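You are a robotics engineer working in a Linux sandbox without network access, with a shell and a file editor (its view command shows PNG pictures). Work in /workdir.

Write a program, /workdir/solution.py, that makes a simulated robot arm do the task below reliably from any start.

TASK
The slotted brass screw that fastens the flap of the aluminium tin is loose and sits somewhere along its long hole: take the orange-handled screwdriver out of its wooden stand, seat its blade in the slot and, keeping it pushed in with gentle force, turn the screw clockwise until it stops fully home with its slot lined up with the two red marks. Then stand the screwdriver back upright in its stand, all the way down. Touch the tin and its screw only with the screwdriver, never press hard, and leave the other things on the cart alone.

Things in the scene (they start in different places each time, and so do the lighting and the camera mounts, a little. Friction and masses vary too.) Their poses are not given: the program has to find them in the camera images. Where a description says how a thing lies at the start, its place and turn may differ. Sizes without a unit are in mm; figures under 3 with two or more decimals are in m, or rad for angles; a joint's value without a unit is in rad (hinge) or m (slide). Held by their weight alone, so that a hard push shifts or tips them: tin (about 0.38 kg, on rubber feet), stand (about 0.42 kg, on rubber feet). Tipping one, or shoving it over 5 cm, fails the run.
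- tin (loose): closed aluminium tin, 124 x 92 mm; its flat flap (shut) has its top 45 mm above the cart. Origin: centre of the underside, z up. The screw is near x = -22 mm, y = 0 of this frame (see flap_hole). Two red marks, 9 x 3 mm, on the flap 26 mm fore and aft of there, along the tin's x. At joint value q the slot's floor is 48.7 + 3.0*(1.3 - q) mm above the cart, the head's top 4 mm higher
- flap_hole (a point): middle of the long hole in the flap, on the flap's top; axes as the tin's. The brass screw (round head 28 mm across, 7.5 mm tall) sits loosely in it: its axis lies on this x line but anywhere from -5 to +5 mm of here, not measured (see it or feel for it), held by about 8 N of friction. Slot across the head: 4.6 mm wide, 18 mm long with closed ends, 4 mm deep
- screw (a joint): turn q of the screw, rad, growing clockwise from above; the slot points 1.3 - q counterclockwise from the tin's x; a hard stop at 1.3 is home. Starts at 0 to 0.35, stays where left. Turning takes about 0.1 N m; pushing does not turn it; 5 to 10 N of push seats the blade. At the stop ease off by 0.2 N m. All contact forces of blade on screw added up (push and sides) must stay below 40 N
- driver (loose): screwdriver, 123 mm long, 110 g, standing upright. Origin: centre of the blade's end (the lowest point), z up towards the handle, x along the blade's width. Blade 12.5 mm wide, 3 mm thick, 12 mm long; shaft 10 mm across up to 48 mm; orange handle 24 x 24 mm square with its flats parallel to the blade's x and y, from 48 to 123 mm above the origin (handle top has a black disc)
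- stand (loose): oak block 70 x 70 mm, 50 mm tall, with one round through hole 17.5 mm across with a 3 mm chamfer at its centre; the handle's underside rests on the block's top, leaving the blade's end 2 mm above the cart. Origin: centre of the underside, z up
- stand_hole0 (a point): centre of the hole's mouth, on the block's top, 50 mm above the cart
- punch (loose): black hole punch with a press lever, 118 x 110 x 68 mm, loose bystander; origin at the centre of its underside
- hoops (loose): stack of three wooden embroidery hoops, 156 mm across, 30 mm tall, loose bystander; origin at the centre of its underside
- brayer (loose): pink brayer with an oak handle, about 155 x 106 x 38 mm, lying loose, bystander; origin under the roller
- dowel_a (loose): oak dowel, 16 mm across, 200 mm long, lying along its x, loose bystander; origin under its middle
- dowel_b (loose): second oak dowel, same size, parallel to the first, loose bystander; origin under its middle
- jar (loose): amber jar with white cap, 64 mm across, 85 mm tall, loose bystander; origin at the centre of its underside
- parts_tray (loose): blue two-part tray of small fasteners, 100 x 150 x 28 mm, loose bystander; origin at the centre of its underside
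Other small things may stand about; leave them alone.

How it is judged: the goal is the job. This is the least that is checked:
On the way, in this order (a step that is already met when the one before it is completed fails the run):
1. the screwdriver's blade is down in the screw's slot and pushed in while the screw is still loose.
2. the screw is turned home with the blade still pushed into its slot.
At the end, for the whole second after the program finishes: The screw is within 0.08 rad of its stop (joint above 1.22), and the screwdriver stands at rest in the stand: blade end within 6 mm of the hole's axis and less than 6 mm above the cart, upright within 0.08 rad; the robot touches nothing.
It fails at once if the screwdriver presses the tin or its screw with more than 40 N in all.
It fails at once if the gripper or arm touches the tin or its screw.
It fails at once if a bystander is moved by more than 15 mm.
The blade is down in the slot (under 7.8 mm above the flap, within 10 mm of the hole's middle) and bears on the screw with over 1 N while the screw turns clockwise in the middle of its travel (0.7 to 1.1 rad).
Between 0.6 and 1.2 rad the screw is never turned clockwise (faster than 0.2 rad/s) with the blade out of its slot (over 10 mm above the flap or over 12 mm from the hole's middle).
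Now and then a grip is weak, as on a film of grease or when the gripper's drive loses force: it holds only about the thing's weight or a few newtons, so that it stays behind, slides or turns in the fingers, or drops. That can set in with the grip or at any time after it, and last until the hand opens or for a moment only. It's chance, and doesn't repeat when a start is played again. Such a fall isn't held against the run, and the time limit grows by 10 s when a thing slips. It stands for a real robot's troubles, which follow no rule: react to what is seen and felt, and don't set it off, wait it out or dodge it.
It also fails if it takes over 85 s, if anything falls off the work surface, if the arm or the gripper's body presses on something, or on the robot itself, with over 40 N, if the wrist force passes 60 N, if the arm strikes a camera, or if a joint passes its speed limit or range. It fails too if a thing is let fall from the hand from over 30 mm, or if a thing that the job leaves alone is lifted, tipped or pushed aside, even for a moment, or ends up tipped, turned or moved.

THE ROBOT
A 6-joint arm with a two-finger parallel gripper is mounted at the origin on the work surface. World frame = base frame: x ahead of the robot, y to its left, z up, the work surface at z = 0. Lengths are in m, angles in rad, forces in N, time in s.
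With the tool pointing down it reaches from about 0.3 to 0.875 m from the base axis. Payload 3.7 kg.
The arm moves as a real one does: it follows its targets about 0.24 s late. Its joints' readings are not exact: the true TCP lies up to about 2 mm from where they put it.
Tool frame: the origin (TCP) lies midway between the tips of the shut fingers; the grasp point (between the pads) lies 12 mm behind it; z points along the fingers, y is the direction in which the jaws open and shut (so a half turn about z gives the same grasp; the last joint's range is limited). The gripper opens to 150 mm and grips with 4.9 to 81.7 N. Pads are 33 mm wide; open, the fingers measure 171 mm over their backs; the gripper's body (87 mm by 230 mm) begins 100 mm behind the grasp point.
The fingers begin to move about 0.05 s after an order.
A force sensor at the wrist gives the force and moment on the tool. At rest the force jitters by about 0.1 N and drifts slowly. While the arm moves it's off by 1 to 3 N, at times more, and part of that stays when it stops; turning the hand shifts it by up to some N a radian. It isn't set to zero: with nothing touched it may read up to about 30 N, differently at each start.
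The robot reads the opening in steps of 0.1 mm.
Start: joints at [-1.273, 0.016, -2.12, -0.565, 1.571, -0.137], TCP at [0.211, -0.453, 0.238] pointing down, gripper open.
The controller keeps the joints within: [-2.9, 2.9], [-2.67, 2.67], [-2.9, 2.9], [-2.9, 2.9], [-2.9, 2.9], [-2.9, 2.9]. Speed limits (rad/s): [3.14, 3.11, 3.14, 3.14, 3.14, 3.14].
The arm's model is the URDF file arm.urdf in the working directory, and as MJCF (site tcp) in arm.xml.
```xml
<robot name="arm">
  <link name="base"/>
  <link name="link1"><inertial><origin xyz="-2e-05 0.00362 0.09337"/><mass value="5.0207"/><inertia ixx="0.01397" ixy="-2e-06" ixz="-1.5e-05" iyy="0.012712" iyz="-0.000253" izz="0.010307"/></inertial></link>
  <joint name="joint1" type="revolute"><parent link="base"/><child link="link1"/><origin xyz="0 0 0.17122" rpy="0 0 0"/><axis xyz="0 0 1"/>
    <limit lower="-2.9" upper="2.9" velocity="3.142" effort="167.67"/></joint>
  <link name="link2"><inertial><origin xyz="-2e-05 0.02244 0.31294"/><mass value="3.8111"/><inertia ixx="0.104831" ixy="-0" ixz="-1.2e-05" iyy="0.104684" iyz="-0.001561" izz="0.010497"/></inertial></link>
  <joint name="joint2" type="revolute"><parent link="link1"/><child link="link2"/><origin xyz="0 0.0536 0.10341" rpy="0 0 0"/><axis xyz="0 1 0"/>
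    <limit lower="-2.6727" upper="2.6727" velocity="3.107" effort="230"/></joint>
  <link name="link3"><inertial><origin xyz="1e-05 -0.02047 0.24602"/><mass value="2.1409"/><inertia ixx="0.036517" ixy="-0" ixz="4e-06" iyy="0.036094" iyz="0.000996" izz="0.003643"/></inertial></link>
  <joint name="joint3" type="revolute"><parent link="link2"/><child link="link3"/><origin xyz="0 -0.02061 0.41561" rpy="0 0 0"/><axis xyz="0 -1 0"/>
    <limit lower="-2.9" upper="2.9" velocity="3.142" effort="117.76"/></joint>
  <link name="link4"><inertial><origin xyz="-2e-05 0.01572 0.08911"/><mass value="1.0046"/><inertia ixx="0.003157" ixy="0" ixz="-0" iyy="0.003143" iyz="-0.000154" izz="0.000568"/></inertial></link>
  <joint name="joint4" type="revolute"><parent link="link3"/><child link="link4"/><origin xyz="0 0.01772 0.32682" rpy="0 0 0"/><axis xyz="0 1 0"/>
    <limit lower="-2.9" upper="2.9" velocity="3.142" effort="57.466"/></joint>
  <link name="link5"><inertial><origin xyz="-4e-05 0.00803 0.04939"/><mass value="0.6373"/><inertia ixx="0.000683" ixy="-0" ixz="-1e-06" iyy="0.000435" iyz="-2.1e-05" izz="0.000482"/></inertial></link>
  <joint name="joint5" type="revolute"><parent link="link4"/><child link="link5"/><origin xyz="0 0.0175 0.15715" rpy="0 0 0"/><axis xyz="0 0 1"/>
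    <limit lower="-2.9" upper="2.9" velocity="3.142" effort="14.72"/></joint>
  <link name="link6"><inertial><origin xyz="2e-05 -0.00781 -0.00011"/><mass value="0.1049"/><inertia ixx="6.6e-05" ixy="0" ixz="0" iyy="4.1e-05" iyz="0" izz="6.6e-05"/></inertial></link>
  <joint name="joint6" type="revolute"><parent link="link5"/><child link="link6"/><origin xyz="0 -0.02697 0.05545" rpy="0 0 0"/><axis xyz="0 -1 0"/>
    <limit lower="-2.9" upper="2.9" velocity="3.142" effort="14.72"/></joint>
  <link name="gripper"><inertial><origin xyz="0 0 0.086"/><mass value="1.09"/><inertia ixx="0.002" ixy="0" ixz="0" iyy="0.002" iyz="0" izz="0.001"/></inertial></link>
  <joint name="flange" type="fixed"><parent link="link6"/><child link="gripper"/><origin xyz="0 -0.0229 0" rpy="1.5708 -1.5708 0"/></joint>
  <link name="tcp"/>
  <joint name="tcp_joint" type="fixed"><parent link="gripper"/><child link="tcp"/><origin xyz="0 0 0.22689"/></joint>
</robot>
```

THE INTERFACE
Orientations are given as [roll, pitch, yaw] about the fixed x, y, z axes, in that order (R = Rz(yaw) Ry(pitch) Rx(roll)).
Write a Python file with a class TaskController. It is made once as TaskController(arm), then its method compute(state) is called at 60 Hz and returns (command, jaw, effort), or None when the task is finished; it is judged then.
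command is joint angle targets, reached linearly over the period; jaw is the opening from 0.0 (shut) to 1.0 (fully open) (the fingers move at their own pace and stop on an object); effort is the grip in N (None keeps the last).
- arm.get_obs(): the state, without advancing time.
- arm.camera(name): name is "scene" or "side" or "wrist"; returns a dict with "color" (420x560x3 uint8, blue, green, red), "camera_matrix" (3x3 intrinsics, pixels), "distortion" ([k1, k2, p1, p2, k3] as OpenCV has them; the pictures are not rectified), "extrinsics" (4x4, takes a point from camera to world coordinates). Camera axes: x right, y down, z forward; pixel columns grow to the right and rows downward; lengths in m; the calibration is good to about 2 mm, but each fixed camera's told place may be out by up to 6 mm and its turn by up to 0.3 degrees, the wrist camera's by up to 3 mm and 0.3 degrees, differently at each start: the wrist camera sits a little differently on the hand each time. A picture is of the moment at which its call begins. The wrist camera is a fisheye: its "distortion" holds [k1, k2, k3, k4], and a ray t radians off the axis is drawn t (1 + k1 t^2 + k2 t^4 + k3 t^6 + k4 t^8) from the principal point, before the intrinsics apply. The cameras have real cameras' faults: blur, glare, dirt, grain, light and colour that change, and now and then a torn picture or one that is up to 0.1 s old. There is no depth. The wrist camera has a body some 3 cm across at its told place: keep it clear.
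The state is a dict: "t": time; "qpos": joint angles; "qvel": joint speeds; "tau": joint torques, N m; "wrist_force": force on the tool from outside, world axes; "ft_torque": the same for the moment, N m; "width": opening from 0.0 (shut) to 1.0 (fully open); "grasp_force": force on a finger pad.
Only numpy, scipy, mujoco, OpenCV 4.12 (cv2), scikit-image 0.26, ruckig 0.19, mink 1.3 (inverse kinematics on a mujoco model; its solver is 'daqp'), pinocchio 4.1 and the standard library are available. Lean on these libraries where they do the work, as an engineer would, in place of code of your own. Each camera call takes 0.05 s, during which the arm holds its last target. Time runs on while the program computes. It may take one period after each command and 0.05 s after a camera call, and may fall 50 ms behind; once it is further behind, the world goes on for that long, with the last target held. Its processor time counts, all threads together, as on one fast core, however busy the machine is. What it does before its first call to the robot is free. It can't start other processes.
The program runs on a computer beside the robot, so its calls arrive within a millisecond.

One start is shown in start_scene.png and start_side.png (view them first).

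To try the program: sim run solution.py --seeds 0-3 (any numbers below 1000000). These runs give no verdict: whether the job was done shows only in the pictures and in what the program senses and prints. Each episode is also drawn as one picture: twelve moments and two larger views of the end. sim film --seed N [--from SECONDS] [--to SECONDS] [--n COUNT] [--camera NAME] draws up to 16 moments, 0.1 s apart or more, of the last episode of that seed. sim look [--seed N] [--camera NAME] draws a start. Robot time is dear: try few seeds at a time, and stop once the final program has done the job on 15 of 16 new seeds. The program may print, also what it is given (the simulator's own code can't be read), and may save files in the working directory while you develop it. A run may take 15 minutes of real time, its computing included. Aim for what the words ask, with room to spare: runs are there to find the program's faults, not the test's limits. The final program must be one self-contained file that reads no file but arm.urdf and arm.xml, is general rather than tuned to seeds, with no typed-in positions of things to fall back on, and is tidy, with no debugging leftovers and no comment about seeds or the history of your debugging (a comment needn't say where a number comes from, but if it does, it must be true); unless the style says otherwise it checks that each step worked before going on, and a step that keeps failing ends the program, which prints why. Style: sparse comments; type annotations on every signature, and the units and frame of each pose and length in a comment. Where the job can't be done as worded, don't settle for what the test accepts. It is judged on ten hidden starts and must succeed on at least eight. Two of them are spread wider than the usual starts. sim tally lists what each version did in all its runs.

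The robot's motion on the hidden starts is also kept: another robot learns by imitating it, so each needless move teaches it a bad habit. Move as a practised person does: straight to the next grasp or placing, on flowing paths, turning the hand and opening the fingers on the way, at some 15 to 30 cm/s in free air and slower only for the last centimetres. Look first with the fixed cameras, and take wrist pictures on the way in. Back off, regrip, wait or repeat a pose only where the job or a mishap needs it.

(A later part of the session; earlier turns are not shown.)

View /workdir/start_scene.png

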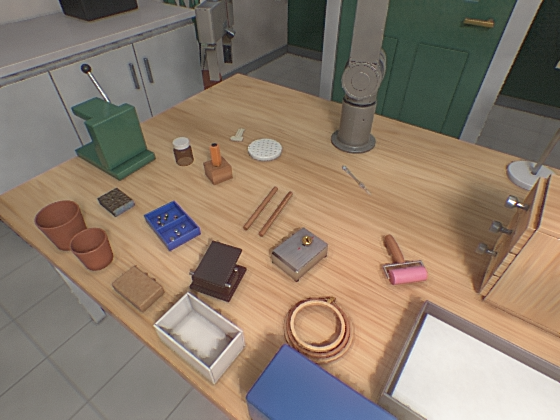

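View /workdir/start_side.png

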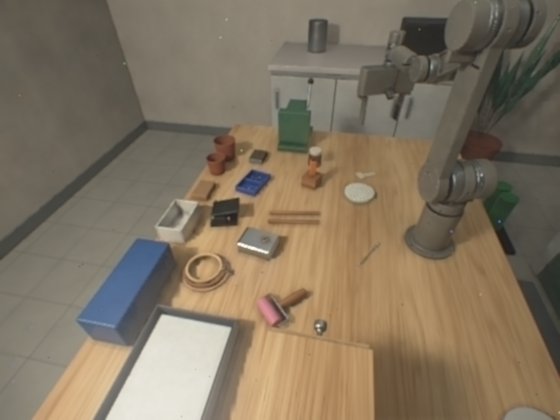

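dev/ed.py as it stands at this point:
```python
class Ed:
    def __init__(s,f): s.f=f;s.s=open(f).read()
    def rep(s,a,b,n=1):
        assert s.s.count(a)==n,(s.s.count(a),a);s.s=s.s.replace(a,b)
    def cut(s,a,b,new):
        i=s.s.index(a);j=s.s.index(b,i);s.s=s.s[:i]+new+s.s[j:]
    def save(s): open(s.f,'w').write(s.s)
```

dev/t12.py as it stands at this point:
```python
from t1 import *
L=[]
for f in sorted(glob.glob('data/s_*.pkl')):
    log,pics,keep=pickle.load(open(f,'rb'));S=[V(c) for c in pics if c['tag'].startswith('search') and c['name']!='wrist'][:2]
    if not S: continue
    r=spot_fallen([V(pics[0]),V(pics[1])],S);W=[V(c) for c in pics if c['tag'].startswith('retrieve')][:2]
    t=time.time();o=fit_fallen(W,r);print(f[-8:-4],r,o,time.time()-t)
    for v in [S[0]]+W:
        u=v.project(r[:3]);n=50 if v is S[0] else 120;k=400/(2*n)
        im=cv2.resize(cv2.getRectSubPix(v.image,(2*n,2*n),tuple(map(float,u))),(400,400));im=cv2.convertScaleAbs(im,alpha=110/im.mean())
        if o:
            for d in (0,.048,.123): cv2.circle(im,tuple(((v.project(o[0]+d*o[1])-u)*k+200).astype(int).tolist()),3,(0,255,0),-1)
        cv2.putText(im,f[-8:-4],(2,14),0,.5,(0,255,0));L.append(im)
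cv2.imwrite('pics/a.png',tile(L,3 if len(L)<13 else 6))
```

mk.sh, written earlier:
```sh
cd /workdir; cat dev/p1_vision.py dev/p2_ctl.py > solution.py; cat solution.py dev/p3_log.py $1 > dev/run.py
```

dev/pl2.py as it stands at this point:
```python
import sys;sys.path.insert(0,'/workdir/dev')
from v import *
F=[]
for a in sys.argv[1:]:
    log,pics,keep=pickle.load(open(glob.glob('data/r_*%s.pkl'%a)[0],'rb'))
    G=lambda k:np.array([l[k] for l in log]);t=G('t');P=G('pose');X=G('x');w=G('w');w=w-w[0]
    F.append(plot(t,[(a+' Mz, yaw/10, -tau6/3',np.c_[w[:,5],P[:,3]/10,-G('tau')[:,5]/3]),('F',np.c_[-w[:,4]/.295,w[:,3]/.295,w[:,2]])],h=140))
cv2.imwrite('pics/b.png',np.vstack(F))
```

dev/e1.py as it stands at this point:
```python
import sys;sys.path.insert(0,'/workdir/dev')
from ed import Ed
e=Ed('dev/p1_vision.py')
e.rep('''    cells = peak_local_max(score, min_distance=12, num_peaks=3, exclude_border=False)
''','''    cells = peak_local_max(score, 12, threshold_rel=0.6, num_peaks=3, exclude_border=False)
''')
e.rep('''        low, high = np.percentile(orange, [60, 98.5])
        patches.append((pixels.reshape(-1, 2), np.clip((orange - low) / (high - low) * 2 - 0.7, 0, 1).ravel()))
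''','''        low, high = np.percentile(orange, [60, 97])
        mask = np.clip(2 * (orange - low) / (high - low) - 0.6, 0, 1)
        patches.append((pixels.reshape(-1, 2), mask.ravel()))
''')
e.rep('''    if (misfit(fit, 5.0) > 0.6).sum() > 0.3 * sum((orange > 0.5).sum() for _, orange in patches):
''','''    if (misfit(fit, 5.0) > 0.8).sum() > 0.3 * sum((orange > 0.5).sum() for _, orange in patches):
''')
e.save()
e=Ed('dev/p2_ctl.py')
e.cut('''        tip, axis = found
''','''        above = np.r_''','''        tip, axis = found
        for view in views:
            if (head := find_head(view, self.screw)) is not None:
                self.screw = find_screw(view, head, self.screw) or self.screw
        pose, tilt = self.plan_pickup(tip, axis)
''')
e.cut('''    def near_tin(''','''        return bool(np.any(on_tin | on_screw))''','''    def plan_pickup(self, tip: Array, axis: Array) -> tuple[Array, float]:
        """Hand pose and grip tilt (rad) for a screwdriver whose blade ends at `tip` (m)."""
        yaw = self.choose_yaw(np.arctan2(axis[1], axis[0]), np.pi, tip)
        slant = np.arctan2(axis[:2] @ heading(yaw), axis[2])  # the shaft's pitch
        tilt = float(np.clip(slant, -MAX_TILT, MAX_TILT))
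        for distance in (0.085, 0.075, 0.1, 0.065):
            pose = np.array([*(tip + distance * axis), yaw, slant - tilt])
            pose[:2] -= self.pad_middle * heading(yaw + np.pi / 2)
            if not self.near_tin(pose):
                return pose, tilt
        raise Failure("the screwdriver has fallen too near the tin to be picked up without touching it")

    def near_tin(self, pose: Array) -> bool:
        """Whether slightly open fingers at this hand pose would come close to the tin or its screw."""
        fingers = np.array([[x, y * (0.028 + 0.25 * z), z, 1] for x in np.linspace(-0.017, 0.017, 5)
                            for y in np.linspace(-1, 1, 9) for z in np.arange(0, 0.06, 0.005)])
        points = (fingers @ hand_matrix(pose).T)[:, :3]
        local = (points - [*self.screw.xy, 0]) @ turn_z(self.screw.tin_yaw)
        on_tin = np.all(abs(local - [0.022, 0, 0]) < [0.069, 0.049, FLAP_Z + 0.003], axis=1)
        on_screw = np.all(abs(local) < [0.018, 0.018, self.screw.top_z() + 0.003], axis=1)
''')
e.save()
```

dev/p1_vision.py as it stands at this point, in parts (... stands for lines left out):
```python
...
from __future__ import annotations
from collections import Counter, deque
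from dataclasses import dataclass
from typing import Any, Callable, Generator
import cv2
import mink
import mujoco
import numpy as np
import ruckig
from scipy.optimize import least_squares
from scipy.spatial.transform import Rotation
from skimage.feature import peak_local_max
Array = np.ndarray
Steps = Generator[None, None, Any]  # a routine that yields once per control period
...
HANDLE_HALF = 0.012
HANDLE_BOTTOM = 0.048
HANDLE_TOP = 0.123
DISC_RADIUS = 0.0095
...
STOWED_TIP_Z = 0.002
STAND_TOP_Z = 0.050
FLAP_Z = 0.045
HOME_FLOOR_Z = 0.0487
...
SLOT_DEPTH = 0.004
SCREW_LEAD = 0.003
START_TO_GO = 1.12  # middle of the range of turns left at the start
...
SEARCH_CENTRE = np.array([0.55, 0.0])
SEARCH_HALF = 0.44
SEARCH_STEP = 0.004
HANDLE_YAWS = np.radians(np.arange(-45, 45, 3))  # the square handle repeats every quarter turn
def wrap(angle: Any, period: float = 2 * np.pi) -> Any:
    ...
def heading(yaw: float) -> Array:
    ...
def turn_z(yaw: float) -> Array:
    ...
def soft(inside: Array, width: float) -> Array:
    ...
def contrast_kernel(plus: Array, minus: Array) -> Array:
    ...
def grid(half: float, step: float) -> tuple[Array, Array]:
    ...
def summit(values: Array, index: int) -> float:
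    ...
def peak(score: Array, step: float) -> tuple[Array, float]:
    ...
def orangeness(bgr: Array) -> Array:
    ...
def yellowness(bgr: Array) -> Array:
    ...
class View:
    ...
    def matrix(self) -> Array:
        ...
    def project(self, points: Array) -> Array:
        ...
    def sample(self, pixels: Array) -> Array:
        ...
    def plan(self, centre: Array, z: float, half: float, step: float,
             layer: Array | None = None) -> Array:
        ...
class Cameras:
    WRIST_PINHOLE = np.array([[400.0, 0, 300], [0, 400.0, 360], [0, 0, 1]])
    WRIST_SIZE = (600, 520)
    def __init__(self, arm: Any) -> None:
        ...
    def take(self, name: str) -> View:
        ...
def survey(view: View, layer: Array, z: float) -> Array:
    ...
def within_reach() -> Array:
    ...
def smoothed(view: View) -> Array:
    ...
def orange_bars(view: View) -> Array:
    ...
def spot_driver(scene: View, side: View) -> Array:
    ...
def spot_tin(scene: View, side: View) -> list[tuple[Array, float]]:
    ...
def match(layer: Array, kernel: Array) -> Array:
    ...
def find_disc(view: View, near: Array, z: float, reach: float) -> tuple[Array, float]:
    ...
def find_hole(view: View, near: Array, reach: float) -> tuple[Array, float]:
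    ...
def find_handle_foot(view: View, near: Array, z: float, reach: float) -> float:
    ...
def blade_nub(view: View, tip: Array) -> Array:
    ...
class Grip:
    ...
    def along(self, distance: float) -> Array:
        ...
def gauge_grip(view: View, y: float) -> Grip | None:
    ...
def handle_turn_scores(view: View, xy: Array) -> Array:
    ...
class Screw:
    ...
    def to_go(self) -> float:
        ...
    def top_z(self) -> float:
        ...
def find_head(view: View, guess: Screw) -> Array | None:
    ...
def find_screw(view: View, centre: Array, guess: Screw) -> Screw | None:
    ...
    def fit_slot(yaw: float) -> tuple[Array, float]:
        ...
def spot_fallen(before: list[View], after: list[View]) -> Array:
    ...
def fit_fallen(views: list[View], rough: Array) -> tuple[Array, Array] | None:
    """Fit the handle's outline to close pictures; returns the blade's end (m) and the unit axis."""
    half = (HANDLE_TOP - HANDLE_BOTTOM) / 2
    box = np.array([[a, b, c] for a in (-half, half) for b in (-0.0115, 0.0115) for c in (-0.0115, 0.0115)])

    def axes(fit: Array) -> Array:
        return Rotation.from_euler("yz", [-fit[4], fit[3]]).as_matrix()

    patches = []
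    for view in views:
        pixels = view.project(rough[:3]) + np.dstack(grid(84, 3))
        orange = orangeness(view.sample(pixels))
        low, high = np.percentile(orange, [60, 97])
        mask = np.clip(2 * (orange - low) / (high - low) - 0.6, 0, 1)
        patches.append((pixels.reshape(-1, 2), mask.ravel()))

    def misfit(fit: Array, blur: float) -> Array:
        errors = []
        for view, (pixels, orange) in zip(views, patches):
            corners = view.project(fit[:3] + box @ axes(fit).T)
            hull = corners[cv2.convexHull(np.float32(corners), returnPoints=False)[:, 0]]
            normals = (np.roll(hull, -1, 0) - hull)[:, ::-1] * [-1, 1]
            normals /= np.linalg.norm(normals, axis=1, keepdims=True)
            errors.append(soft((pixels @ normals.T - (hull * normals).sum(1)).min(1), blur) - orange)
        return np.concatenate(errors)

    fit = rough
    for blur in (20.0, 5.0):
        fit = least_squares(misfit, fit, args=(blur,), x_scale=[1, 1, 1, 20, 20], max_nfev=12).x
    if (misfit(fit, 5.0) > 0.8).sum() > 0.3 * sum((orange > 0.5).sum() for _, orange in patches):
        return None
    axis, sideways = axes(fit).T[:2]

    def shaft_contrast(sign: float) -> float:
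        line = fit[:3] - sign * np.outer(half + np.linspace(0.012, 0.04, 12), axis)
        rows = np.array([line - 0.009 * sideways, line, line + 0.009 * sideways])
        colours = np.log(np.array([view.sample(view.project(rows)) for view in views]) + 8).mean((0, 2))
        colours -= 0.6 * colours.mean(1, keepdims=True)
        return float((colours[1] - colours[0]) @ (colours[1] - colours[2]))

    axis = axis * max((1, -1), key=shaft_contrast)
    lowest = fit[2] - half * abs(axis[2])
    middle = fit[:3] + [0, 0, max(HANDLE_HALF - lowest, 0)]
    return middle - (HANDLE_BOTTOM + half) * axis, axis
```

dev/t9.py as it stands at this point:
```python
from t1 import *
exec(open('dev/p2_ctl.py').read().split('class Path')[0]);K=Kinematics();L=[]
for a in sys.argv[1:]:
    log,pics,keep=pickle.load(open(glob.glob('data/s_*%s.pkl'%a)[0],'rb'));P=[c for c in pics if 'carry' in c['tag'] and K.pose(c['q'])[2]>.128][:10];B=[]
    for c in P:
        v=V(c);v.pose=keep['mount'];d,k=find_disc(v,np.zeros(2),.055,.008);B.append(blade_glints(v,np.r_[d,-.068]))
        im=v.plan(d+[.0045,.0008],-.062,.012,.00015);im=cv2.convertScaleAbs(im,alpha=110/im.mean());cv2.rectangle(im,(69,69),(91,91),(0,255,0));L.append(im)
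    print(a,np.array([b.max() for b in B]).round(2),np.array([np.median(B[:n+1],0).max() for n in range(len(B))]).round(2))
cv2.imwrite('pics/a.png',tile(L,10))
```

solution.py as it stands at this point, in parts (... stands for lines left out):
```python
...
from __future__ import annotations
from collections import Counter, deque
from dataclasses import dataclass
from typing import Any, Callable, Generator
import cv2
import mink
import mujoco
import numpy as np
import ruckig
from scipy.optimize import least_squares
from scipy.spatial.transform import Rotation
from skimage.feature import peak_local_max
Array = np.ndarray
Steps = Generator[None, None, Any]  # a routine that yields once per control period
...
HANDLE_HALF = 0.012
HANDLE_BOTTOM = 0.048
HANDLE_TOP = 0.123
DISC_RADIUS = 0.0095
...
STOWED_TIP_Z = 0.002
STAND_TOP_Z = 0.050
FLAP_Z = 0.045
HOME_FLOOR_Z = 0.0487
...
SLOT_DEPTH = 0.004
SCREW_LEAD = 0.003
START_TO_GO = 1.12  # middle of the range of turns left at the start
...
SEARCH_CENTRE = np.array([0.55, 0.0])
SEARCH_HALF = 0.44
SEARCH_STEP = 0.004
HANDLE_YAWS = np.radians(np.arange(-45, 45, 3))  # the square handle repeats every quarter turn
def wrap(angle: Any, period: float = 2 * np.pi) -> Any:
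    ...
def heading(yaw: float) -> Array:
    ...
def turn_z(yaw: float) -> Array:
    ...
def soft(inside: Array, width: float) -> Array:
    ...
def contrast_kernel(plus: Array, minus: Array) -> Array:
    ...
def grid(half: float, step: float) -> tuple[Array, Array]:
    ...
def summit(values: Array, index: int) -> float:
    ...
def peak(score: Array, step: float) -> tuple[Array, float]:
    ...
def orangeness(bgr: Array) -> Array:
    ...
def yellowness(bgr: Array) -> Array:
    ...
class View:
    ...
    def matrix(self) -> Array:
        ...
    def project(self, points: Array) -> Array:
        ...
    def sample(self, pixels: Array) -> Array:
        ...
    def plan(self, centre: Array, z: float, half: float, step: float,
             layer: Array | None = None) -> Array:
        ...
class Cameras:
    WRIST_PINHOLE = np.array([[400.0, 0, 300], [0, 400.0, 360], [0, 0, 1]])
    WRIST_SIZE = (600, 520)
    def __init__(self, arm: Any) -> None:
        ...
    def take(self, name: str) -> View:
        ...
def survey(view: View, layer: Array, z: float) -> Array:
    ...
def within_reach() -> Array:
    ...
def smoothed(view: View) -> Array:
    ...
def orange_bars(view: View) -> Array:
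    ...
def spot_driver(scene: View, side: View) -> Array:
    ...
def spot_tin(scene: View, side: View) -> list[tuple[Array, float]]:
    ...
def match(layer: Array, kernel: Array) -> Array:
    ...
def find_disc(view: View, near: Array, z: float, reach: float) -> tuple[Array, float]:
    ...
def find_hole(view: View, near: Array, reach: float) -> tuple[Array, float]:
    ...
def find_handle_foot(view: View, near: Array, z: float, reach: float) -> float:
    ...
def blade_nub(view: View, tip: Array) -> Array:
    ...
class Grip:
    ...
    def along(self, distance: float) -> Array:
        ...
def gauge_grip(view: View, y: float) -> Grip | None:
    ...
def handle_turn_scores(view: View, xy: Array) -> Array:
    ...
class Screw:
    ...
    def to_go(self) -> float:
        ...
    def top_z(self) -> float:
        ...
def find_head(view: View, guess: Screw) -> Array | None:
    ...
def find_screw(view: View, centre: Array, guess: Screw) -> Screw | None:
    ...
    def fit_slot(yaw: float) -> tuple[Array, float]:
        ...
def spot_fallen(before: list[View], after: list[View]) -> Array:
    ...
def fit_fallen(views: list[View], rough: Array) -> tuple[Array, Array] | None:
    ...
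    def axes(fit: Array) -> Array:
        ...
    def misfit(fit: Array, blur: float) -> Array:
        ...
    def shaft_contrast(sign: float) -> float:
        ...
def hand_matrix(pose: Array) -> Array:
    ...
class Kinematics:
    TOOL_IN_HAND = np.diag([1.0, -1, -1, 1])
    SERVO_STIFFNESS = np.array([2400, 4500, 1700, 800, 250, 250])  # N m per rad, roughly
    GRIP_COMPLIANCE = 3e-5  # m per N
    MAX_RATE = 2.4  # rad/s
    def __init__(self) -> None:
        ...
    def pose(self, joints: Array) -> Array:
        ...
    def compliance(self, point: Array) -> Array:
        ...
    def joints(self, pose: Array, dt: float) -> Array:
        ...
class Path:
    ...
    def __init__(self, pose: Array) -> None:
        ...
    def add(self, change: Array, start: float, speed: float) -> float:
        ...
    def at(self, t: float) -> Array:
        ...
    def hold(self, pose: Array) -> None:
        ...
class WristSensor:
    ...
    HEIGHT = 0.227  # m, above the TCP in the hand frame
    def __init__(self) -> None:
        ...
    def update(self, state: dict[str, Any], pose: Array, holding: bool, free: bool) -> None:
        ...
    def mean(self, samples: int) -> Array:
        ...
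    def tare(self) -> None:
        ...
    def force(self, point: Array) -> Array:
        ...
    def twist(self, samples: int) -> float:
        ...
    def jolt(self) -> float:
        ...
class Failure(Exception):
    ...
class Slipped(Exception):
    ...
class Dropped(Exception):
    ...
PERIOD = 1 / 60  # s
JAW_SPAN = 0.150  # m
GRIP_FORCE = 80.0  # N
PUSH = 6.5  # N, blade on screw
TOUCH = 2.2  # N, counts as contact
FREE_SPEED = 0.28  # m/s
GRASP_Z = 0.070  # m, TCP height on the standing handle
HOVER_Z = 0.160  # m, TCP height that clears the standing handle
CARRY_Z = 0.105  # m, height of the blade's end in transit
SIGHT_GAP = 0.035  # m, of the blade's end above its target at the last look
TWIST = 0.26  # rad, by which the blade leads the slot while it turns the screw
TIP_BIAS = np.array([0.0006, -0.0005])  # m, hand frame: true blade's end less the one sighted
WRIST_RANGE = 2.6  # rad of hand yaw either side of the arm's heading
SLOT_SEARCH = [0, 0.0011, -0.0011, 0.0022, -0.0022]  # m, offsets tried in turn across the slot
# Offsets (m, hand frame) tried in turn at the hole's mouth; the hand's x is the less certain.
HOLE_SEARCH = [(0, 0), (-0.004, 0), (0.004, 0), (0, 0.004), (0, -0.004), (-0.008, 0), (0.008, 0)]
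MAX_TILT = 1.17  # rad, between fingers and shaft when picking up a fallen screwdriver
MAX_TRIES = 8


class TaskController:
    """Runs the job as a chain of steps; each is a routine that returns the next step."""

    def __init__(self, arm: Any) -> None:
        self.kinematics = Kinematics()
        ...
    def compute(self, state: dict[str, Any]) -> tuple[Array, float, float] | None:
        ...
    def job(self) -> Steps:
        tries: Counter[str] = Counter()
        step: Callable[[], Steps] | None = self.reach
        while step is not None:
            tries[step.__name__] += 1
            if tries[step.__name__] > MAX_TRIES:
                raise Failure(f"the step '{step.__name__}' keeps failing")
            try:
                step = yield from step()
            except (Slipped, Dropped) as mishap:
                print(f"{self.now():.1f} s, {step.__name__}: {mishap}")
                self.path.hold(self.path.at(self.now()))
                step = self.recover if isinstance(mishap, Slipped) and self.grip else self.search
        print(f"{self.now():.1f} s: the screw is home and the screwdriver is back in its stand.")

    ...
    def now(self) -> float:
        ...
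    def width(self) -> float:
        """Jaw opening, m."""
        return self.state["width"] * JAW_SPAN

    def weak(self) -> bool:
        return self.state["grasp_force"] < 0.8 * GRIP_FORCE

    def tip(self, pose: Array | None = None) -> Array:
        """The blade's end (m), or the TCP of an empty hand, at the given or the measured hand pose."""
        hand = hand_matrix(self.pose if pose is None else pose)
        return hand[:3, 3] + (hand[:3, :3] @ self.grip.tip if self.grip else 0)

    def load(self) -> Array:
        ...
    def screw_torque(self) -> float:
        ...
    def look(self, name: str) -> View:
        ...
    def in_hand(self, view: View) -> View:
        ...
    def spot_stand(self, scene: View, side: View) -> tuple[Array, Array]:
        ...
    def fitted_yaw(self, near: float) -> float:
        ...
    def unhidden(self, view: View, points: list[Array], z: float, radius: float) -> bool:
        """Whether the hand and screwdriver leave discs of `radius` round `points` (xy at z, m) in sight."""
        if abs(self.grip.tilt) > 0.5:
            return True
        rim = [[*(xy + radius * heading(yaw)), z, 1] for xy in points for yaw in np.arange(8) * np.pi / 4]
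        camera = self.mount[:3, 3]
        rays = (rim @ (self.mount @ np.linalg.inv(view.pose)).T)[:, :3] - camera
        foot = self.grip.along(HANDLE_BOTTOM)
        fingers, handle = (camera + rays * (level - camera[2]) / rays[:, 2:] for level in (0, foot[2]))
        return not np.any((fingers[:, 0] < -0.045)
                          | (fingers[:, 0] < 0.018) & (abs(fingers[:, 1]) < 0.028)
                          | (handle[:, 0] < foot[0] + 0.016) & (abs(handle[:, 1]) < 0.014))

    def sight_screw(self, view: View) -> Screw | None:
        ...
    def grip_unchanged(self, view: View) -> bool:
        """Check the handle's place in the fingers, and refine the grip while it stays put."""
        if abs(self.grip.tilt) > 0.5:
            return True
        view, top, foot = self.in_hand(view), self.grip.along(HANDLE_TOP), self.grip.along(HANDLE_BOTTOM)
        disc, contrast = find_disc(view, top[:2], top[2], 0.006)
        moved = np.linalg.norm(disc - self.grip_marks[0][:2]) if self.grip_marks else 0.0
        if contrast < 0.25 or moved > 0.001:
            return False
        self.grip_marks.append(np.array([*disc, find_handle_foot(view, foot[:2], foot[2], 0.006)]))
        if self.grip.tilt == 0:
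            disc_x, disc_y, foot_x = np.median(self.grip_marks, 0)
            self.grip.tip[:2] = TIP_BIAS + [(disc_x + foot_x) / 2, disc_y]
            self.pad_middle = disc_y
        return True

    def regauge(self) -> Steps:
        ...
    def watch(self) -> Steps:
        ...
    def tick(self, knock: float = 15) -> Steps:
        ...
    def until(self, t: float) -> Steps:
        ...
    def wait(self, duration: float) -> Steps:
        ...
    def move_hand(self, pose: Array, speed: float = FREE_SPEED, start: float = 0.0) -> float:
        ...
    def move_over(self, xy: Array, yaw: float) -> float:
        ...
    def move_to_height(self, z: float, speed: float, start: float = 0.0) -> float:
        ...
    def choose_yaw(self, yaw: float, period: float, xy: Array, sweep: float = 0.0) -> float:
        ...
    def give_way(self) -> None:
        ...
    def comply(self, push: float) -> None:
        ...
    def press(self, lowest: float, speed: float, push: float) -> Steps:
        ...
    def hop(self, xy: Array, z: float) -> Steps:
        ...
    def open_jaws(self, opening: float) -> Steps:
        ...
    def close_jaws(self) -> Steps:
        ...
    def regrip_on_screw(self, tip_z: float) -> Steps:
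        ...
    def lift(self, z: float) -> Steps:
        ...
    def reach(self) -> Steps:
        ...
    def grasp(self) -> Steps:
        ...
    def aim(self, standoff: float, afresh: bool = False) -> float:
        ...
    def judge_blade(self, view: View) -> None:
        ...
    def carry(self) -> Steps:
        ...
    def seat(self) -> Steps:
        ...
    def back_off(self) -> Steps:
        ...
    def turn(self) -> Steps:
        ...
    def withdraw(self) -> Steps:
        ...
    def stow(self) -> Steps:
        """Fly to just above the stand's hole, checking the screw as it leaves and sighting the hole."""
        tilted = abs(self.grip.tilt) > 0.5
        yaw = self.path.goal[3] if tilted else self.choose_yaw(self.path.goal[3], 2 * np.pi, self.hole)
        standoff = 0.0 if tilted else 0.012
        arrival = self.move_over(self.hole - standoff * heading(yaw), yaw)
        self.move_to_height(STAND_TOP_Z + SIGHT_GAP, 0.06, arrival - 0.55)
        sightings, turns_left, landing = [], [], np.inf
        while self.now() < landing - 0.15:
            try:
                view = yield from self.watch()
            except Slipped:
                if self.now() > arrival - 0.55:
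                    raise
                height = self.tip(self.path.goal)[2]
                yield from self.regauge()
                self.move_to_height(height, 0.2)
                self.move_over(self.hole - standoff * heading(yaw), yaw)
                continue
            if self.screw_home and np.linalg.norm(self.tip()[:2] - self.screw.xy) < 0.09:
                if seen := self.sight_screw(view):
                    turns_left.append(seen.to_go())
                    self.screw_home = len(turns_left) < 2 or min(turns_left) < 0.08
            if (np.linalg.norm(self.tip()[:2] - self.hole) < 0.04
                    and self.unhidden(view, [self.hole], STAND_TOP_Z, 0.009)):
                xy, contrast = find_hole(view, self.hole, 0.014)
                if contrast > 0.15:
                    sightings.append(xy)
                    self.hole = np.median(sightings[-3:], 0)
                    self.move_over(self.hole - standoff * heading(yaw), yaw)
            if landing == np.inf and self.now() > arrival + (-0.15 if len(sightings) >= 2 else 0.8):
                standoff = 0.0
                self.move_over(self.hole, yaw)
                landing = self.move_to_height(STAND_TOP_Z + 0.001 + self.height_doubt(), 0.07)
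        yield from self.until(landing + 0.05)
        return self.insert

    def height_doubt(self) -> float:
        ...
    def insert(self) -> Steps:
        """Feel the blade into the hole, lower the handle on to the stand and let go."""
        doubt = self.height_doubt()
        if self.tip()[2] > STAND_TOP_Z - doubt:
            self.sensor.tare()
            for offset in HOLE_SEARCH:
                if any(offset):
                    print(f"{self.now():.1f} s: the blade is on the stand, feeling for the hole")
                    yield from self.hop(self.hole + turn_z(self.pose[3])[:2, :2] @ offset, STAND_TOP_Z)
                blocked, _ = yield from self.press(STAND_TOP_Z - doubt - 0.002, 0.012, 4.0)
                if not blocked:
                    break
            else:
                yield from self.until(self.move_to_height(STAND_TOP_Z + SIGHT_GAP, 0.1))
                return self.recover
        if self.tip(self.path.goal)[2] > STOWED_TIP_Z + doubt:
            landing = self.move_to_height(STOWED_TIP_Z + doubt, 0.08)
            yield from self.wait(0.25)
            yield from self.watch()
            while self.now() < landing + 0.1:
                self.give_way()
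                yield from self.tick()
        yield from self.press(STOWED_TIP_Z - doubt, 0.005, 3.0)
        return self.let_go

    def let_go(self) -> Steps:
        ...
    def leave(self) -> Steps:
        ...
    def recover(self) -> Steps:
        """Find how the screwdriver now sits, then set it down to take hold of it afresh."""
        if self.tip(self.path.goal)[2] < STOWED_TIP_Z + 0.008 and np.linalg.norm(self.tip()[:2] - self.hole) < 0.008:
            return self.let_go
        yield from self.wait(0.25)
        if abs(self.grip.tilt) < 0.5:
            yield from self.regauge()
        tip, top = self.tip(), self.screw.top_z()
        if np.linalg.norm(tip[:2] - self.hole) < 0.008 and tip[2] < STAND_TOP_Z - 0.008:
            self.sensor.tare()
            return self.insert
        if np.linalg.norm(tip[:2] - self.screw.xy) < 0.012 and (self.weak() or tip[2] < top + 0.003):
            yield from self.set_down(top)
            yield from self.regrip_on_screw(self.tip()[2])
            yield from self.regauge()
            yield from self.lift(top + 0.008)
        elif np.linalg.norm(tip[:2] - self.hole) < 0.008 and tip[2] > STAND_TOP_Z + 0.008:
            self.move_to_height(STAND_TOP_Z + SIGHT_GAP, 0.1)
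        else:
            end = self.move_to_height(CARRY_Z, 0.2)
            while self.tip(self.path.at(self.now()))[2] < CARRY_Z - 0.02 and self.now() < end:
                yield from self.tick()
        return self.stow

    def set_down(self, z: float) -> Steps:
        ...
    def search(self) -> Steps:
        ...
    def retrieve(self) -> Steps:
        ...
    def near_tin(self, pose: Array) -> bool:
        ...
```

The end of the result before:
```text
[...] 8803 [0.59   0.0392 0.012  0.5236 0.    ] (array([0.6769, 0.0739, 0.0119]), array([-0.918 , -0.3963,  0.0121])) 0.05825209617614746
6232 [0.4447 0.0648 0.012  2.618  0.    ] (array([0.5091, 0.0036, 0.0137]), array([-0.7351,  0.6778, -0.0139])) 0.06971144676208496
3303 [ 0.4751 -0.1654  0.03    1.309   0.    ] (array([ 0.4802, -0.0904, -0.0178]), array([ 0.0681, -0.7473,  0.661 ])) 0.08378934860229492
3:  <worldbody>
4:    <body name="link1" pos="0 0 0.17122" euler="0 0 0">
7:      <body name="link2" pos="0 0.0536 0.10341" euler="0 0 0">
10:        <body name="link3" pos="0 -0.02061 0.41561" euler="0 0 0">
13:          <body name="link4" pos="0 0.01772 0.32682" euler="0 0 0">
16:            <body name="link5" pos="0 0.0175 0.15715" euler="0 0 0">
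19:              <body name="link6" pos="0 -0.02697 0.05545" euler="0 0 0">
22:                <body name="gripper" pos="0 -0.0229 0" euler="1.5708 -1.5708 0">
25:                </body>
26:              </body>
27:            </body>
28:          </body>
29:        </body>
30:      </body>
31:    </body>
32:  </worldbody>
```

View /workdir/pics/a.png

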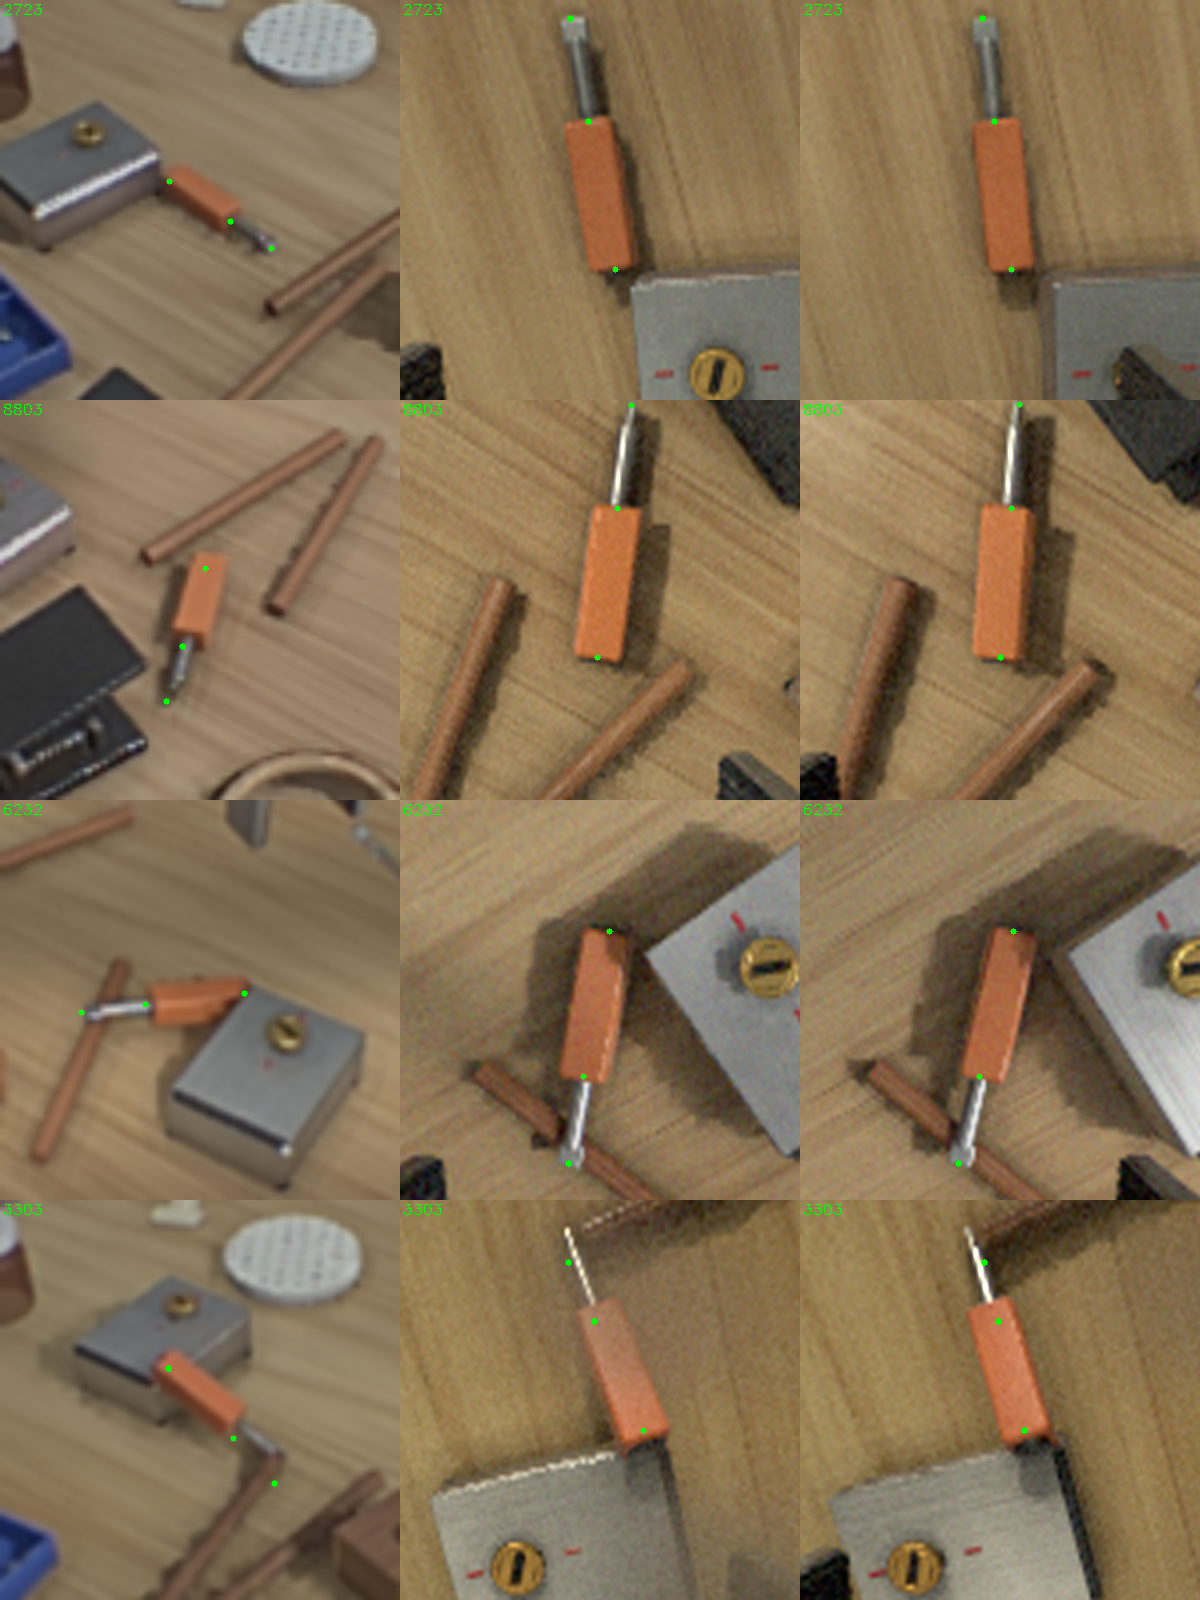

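```bash
cd /workdir; cat > dev/e2.py <<'E'
import sys;sys.path.insert(0,'/workdir/dev')
from ed import Ed
e=Ed('dev/p1_vision.py')
e.cut('''    axis = axis * max((1, -1), key=shaft_contrast)''','''    return middle - (HANDLE_BOTTOM + half) * axis, axis''','''    sign = max((1, -1), key=shaft_contrast)

    def resting_misfit(fit: Array) -> Array:
        tip_z = fit[2] - sign * (HANDLE_BOTTOM + half) * np.sin(fit[4])
        handle_z = fit[2] - half * abs(np.sin(fit[4]))
        return np.r_[misfit(fit, 5.0), 2000 * np.minimum([tip_z - 0.003, handle_z - HANDLE_HALF], 0)]

    fit = least_squares(resting_misfit, fit, x_scale=[1, 1, 1, 20, 20], max_nfev=12).x
    middle, axis = fit[:3], sign * axes(fit)[:, 0]
''')
e.save()
e=Ed('dev/p2_ctl.py')
e.rep('''MAX_TRIES = 8
''','''MAX_TRIES = {"retrieve": 3, "seat": 4, "insert": 6}  # any other step: 8
''')
e.rep('''> MAX_TRIES:''','''> MAX_TRIES.get(step.__name__, 8):''')
e.rep('''            else:
                yield from self.until(self.move_to_height(STAND_TOP_Z + SIGHT_GAP, 0.1))
''','''            else:
                if self.leaning():
                    raise Failure("the picked-up screwdriver does not find the stand's hole")
                yield from self.until(self.move_to_height(STAND_TOP_Z + SIGHT_GAP, 0.1))
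''')
e.rep('''    def tip(self, pose''','''    def leaning(self) -> bool:
        """Whether the screwdriver lies across the fingers, as it does after being picked up."""
        return abs(self.grip.tilt) > 0.5

    def tip(self, pose''')
e.rep('''        if abs(self.grip.tilt) > 0.5:
            return True''','''        if self.leaning():
            return True''',2)
e.rep('tilted = abs(self.grip.tilt) > 0.5\n        yaw = self.path.goal[3] if tilted else','yaw = self.path.goal[3] if self.leaning() else')
e.rep('standoff = 0.0 if tilted else','standoff = 0.0 if self.leaning() else')
e.rep('if abs(self.grip.tilt) < 0.5:','if not self.leaning():')
e.save()
E
python3 dev/e2.py; python3 dev/t12.py
cat > dev/grease.py <<'E'
_L=TaskController
class TaskController(_L):
    """low effort from some moment until the hand opens, with grasp_force hidden"""
    def compute(s,st):
        st=dict(st)
        on=getattr(s,'_on',0)
        if on==1 and st['grasp_force']>0.5: st['grasp_force']=80.
        r=super().compute(st)
        if r is None: return r
        k=int(s.first_views[0].image[:50].sum())%3
        if not on and s._step==['carry','turn','stow'][k]:
            s._t0=getattr(s,'_t0',st['t'])
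            if st['t']>s._t0+1: s._on=on=1;print('INJECT grease',s._step,st['t'])
        if on==1 and r[1]>0: s._on=on=2;print('cured',st['t'])
        return (r[0],r[1],4.9) if on==1 else r
E
sh dev/mk.sh dev/grease.py; sim run dev/run.py --seeds 42-45 | grep -v drawn
```

```text
2723 [ 0.4885 -0.1628  0.012   1.309   0.    ] (array([ 0.501 , -0.0772,  0.0119]), array([-0.1245, -0.9922,  0.    ])) 0.07401728630065918
8803 [0.59   0.0392 0.012  0.5236 0.    ] (array([0.6769, 0.0739, 0.0119]), array([-0.918 , -0.3963,  0.0121])) 0.059671878814697266
6232 [0.4447 0.0648 0.012  2.618  0.    ] (array([0.509 , 0.0036, 0.0124]), array([-0.7348,  0.6783, -0.003 ])) 0.07784318923950195
3303 [ 0.4751 -0.1654  0.03    1.309   0.    ] (array([ 0.4809, -0.0789,  0.0028]), array([ 0.0639, -0.8983,  0.4347])) 0.10671091079711914
seed 42: ran (35.02 s, 0.12 s of it while the program computed)
  peaks (forces smoothed over 0.04 s; joint_speed as a share of its limit): {'wrist_N': 12.27, 'joint_speed': 0.22}
  printed:
    3.7 s, grasp: the grip has lost its force
    7.4 s, carry: the screwdriver has shifted in the fingers
    INJECT grease stow 8.7667
    cured 15.35
     seated: depth 4.4 togo 1.13 graspyaw 1.20 blade 0.0 glint 0.28 n3 tip [  0.66   0.29 -68.09] [0.58 0.21]
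     turned: home True left -0.000 past 0.307 push [ 0.82  2.77  6.53 10.83] side 3.8 T med 0.088 max 0.132
    33.7 s: the screw is home and the screwdriver is back in its stand.
     seen 19.6:(-0.1 -0.1 115) 19.8:(-0.3 -0.4 114) 19.9:(0.0 0.0 113) 20.0:(-0.2 -0.5 113) 20.2:(-0.1 -0.1 112) 20.3:(0.1 -0.1 114) 27.6:(1.2 -1.4 2)
    LOG 2214721166 reach@0.2 grasp@3.1 let_go@3.7 reach@3.9 grasp@4.5 carry@5.6 recover@7.4 stow@7.8 insert@11.0 let_go@15.3 reach@15.6 grasp@16.4 carry@17.4 seat@20.7 turn@22.3 withdraw@26.1 stow@26.6 insert@29.9 let_go@32.4 leave@32.6 @33.6
seed 43: ran (21.62 s, 0.07 s of it while the program computed)
  peaks (forces smoothed over 0.04 s; joint_speed as a share of its limit): {'wrist_N': 7.14, 'joint_speed': 0.34}
  printed:
     seated: depth 3.9 togo 1.15 graspyaw -0.73 blade 0.0 glint 0.38 n3 tip [  0.24  -0.79 -68.42] [0.41 0.2 ]
     turned: home True left 0.000 past 0.301 push [2.28 3.29 6.26 8.03] side 4.1 T med 0.090 max 0.136
    INJECT grease stow 14.525
    cured 19.075
    20.3 s: the screw is home and the screwdriver is back in its stand.
     seen 6.7:(0.1 -0.5 116) 6.8:(-0.0 -0.3 116) 7.0:(0.0 0.0 115) 7.1:(0.1 0.5 114) 7.2:(-0.3 -0.5 114) 7.4:(-0.3 -0.1 116)
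    LOG 2214722950 reach@0.2 grasp@3.6 carry@4.6 seat@7.7 turn@9.2 withdraw@13.0 stow@13.5 insert@16.5 let_go@19.1 leave@19.3 @20.3
seed 44: ran (33.35 s, 0.13 s of it while the program computed)
  peaks (forces smoothed over 0.04 s; joint_speed as a share of its limit): {'wrist_N': 10.74, 'joint_speed': 0.3}
  printed:
     seated: depth 4.1 togo 1.06 graspyaw 0.31 blade 0.0 glint 0.22 n3 tip [  0.81   1.32 -68.68] [0.54 0.11]
    INJECT grease turn 9.8417
     turned: home True left -0.000 past 0.315 push [ 4.2   5.35  6.42 12.09] side 2.9 T med 0.086 max 0.132
    12.7 s, withdraw: the grip has lost its force
    16.4 s: the blade is on the stand, feeling for the hole
    17.7 s: the blade is on the stand, feeling for the hole
    18.9 s: the blade is on the stand, feeling for the hole
    20.2 s: the blade is on the stand, feeling for the hole
    21.4 s: the blade is on the stand, feeling for the hole
    22.8 s: the blade is on the stand, feeling for the hole
    cured 30.7417
    32.0 s: the screw is home and the screwdriver is back in its stand.
     seen 6.2:(0.1 0.4 105) 6.4:(0.1 -0.1 108) 6.5:(0.0 0.0 106) 6.6:(0.1 -0.2 108) 6.8:(0.3 -0.3 106) 6.9:(0.3 -0.5 105) 14.4:(0.5 1.4 3)
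    LOG 2214708243 reach@0.2 grasp@3.6 carry@4.7 seat@7.3 turn@8.8 withdraw@12.6 recover@12.7 stow@13.5 insert@15.9 recover@24.8 stow@25.3 insert@26.7 let_go@30.7 leave@30.9 @31.9
seed 45: ran (21.86 s, 0.07 s of it while the program computed)
  peaks (forces smoothed over 0.04 s; joint_speed as a share of its limit): {'wrist_N': 8.48, 'joint_speed': 0.21}
  printed:
     seated: depth 3.9 togo 0.95 graspyaw 0.26 blade 0.0 glint 0.33 n3 tip [  0.31  -0.94 -68.4 ] [0.49 0.25]
     turned: home True left 0.000 past 0.290 push [3.36 4.76 7.08 9.61] side 3.0 T med 0.087 max 0.127
    INJECT grease stow 14.5083
    cured 19.3083
    20.6 s: the screw is home and the screwdriver is back in its stand.
     seen 7.0:(-0.1 0.3 98) 7.2:(0.1 0.1 96) 7.3:(0.0 0.0 95) 7.4:(0.1 0.3 97) 7.6:(0.2 0.1 95) 7.7:(0.1 -0.1 95) 14.5:(-3.3 0.7 -5)
    LOG 2214707843 reach@0.2 grasp@3.8 carry@4.8 seat@8.1 turn@9.6 withdraw@13.0 stow@13.5 insert@16.8 let_go@19.3 leave@19.5 @20.5
4 run
```

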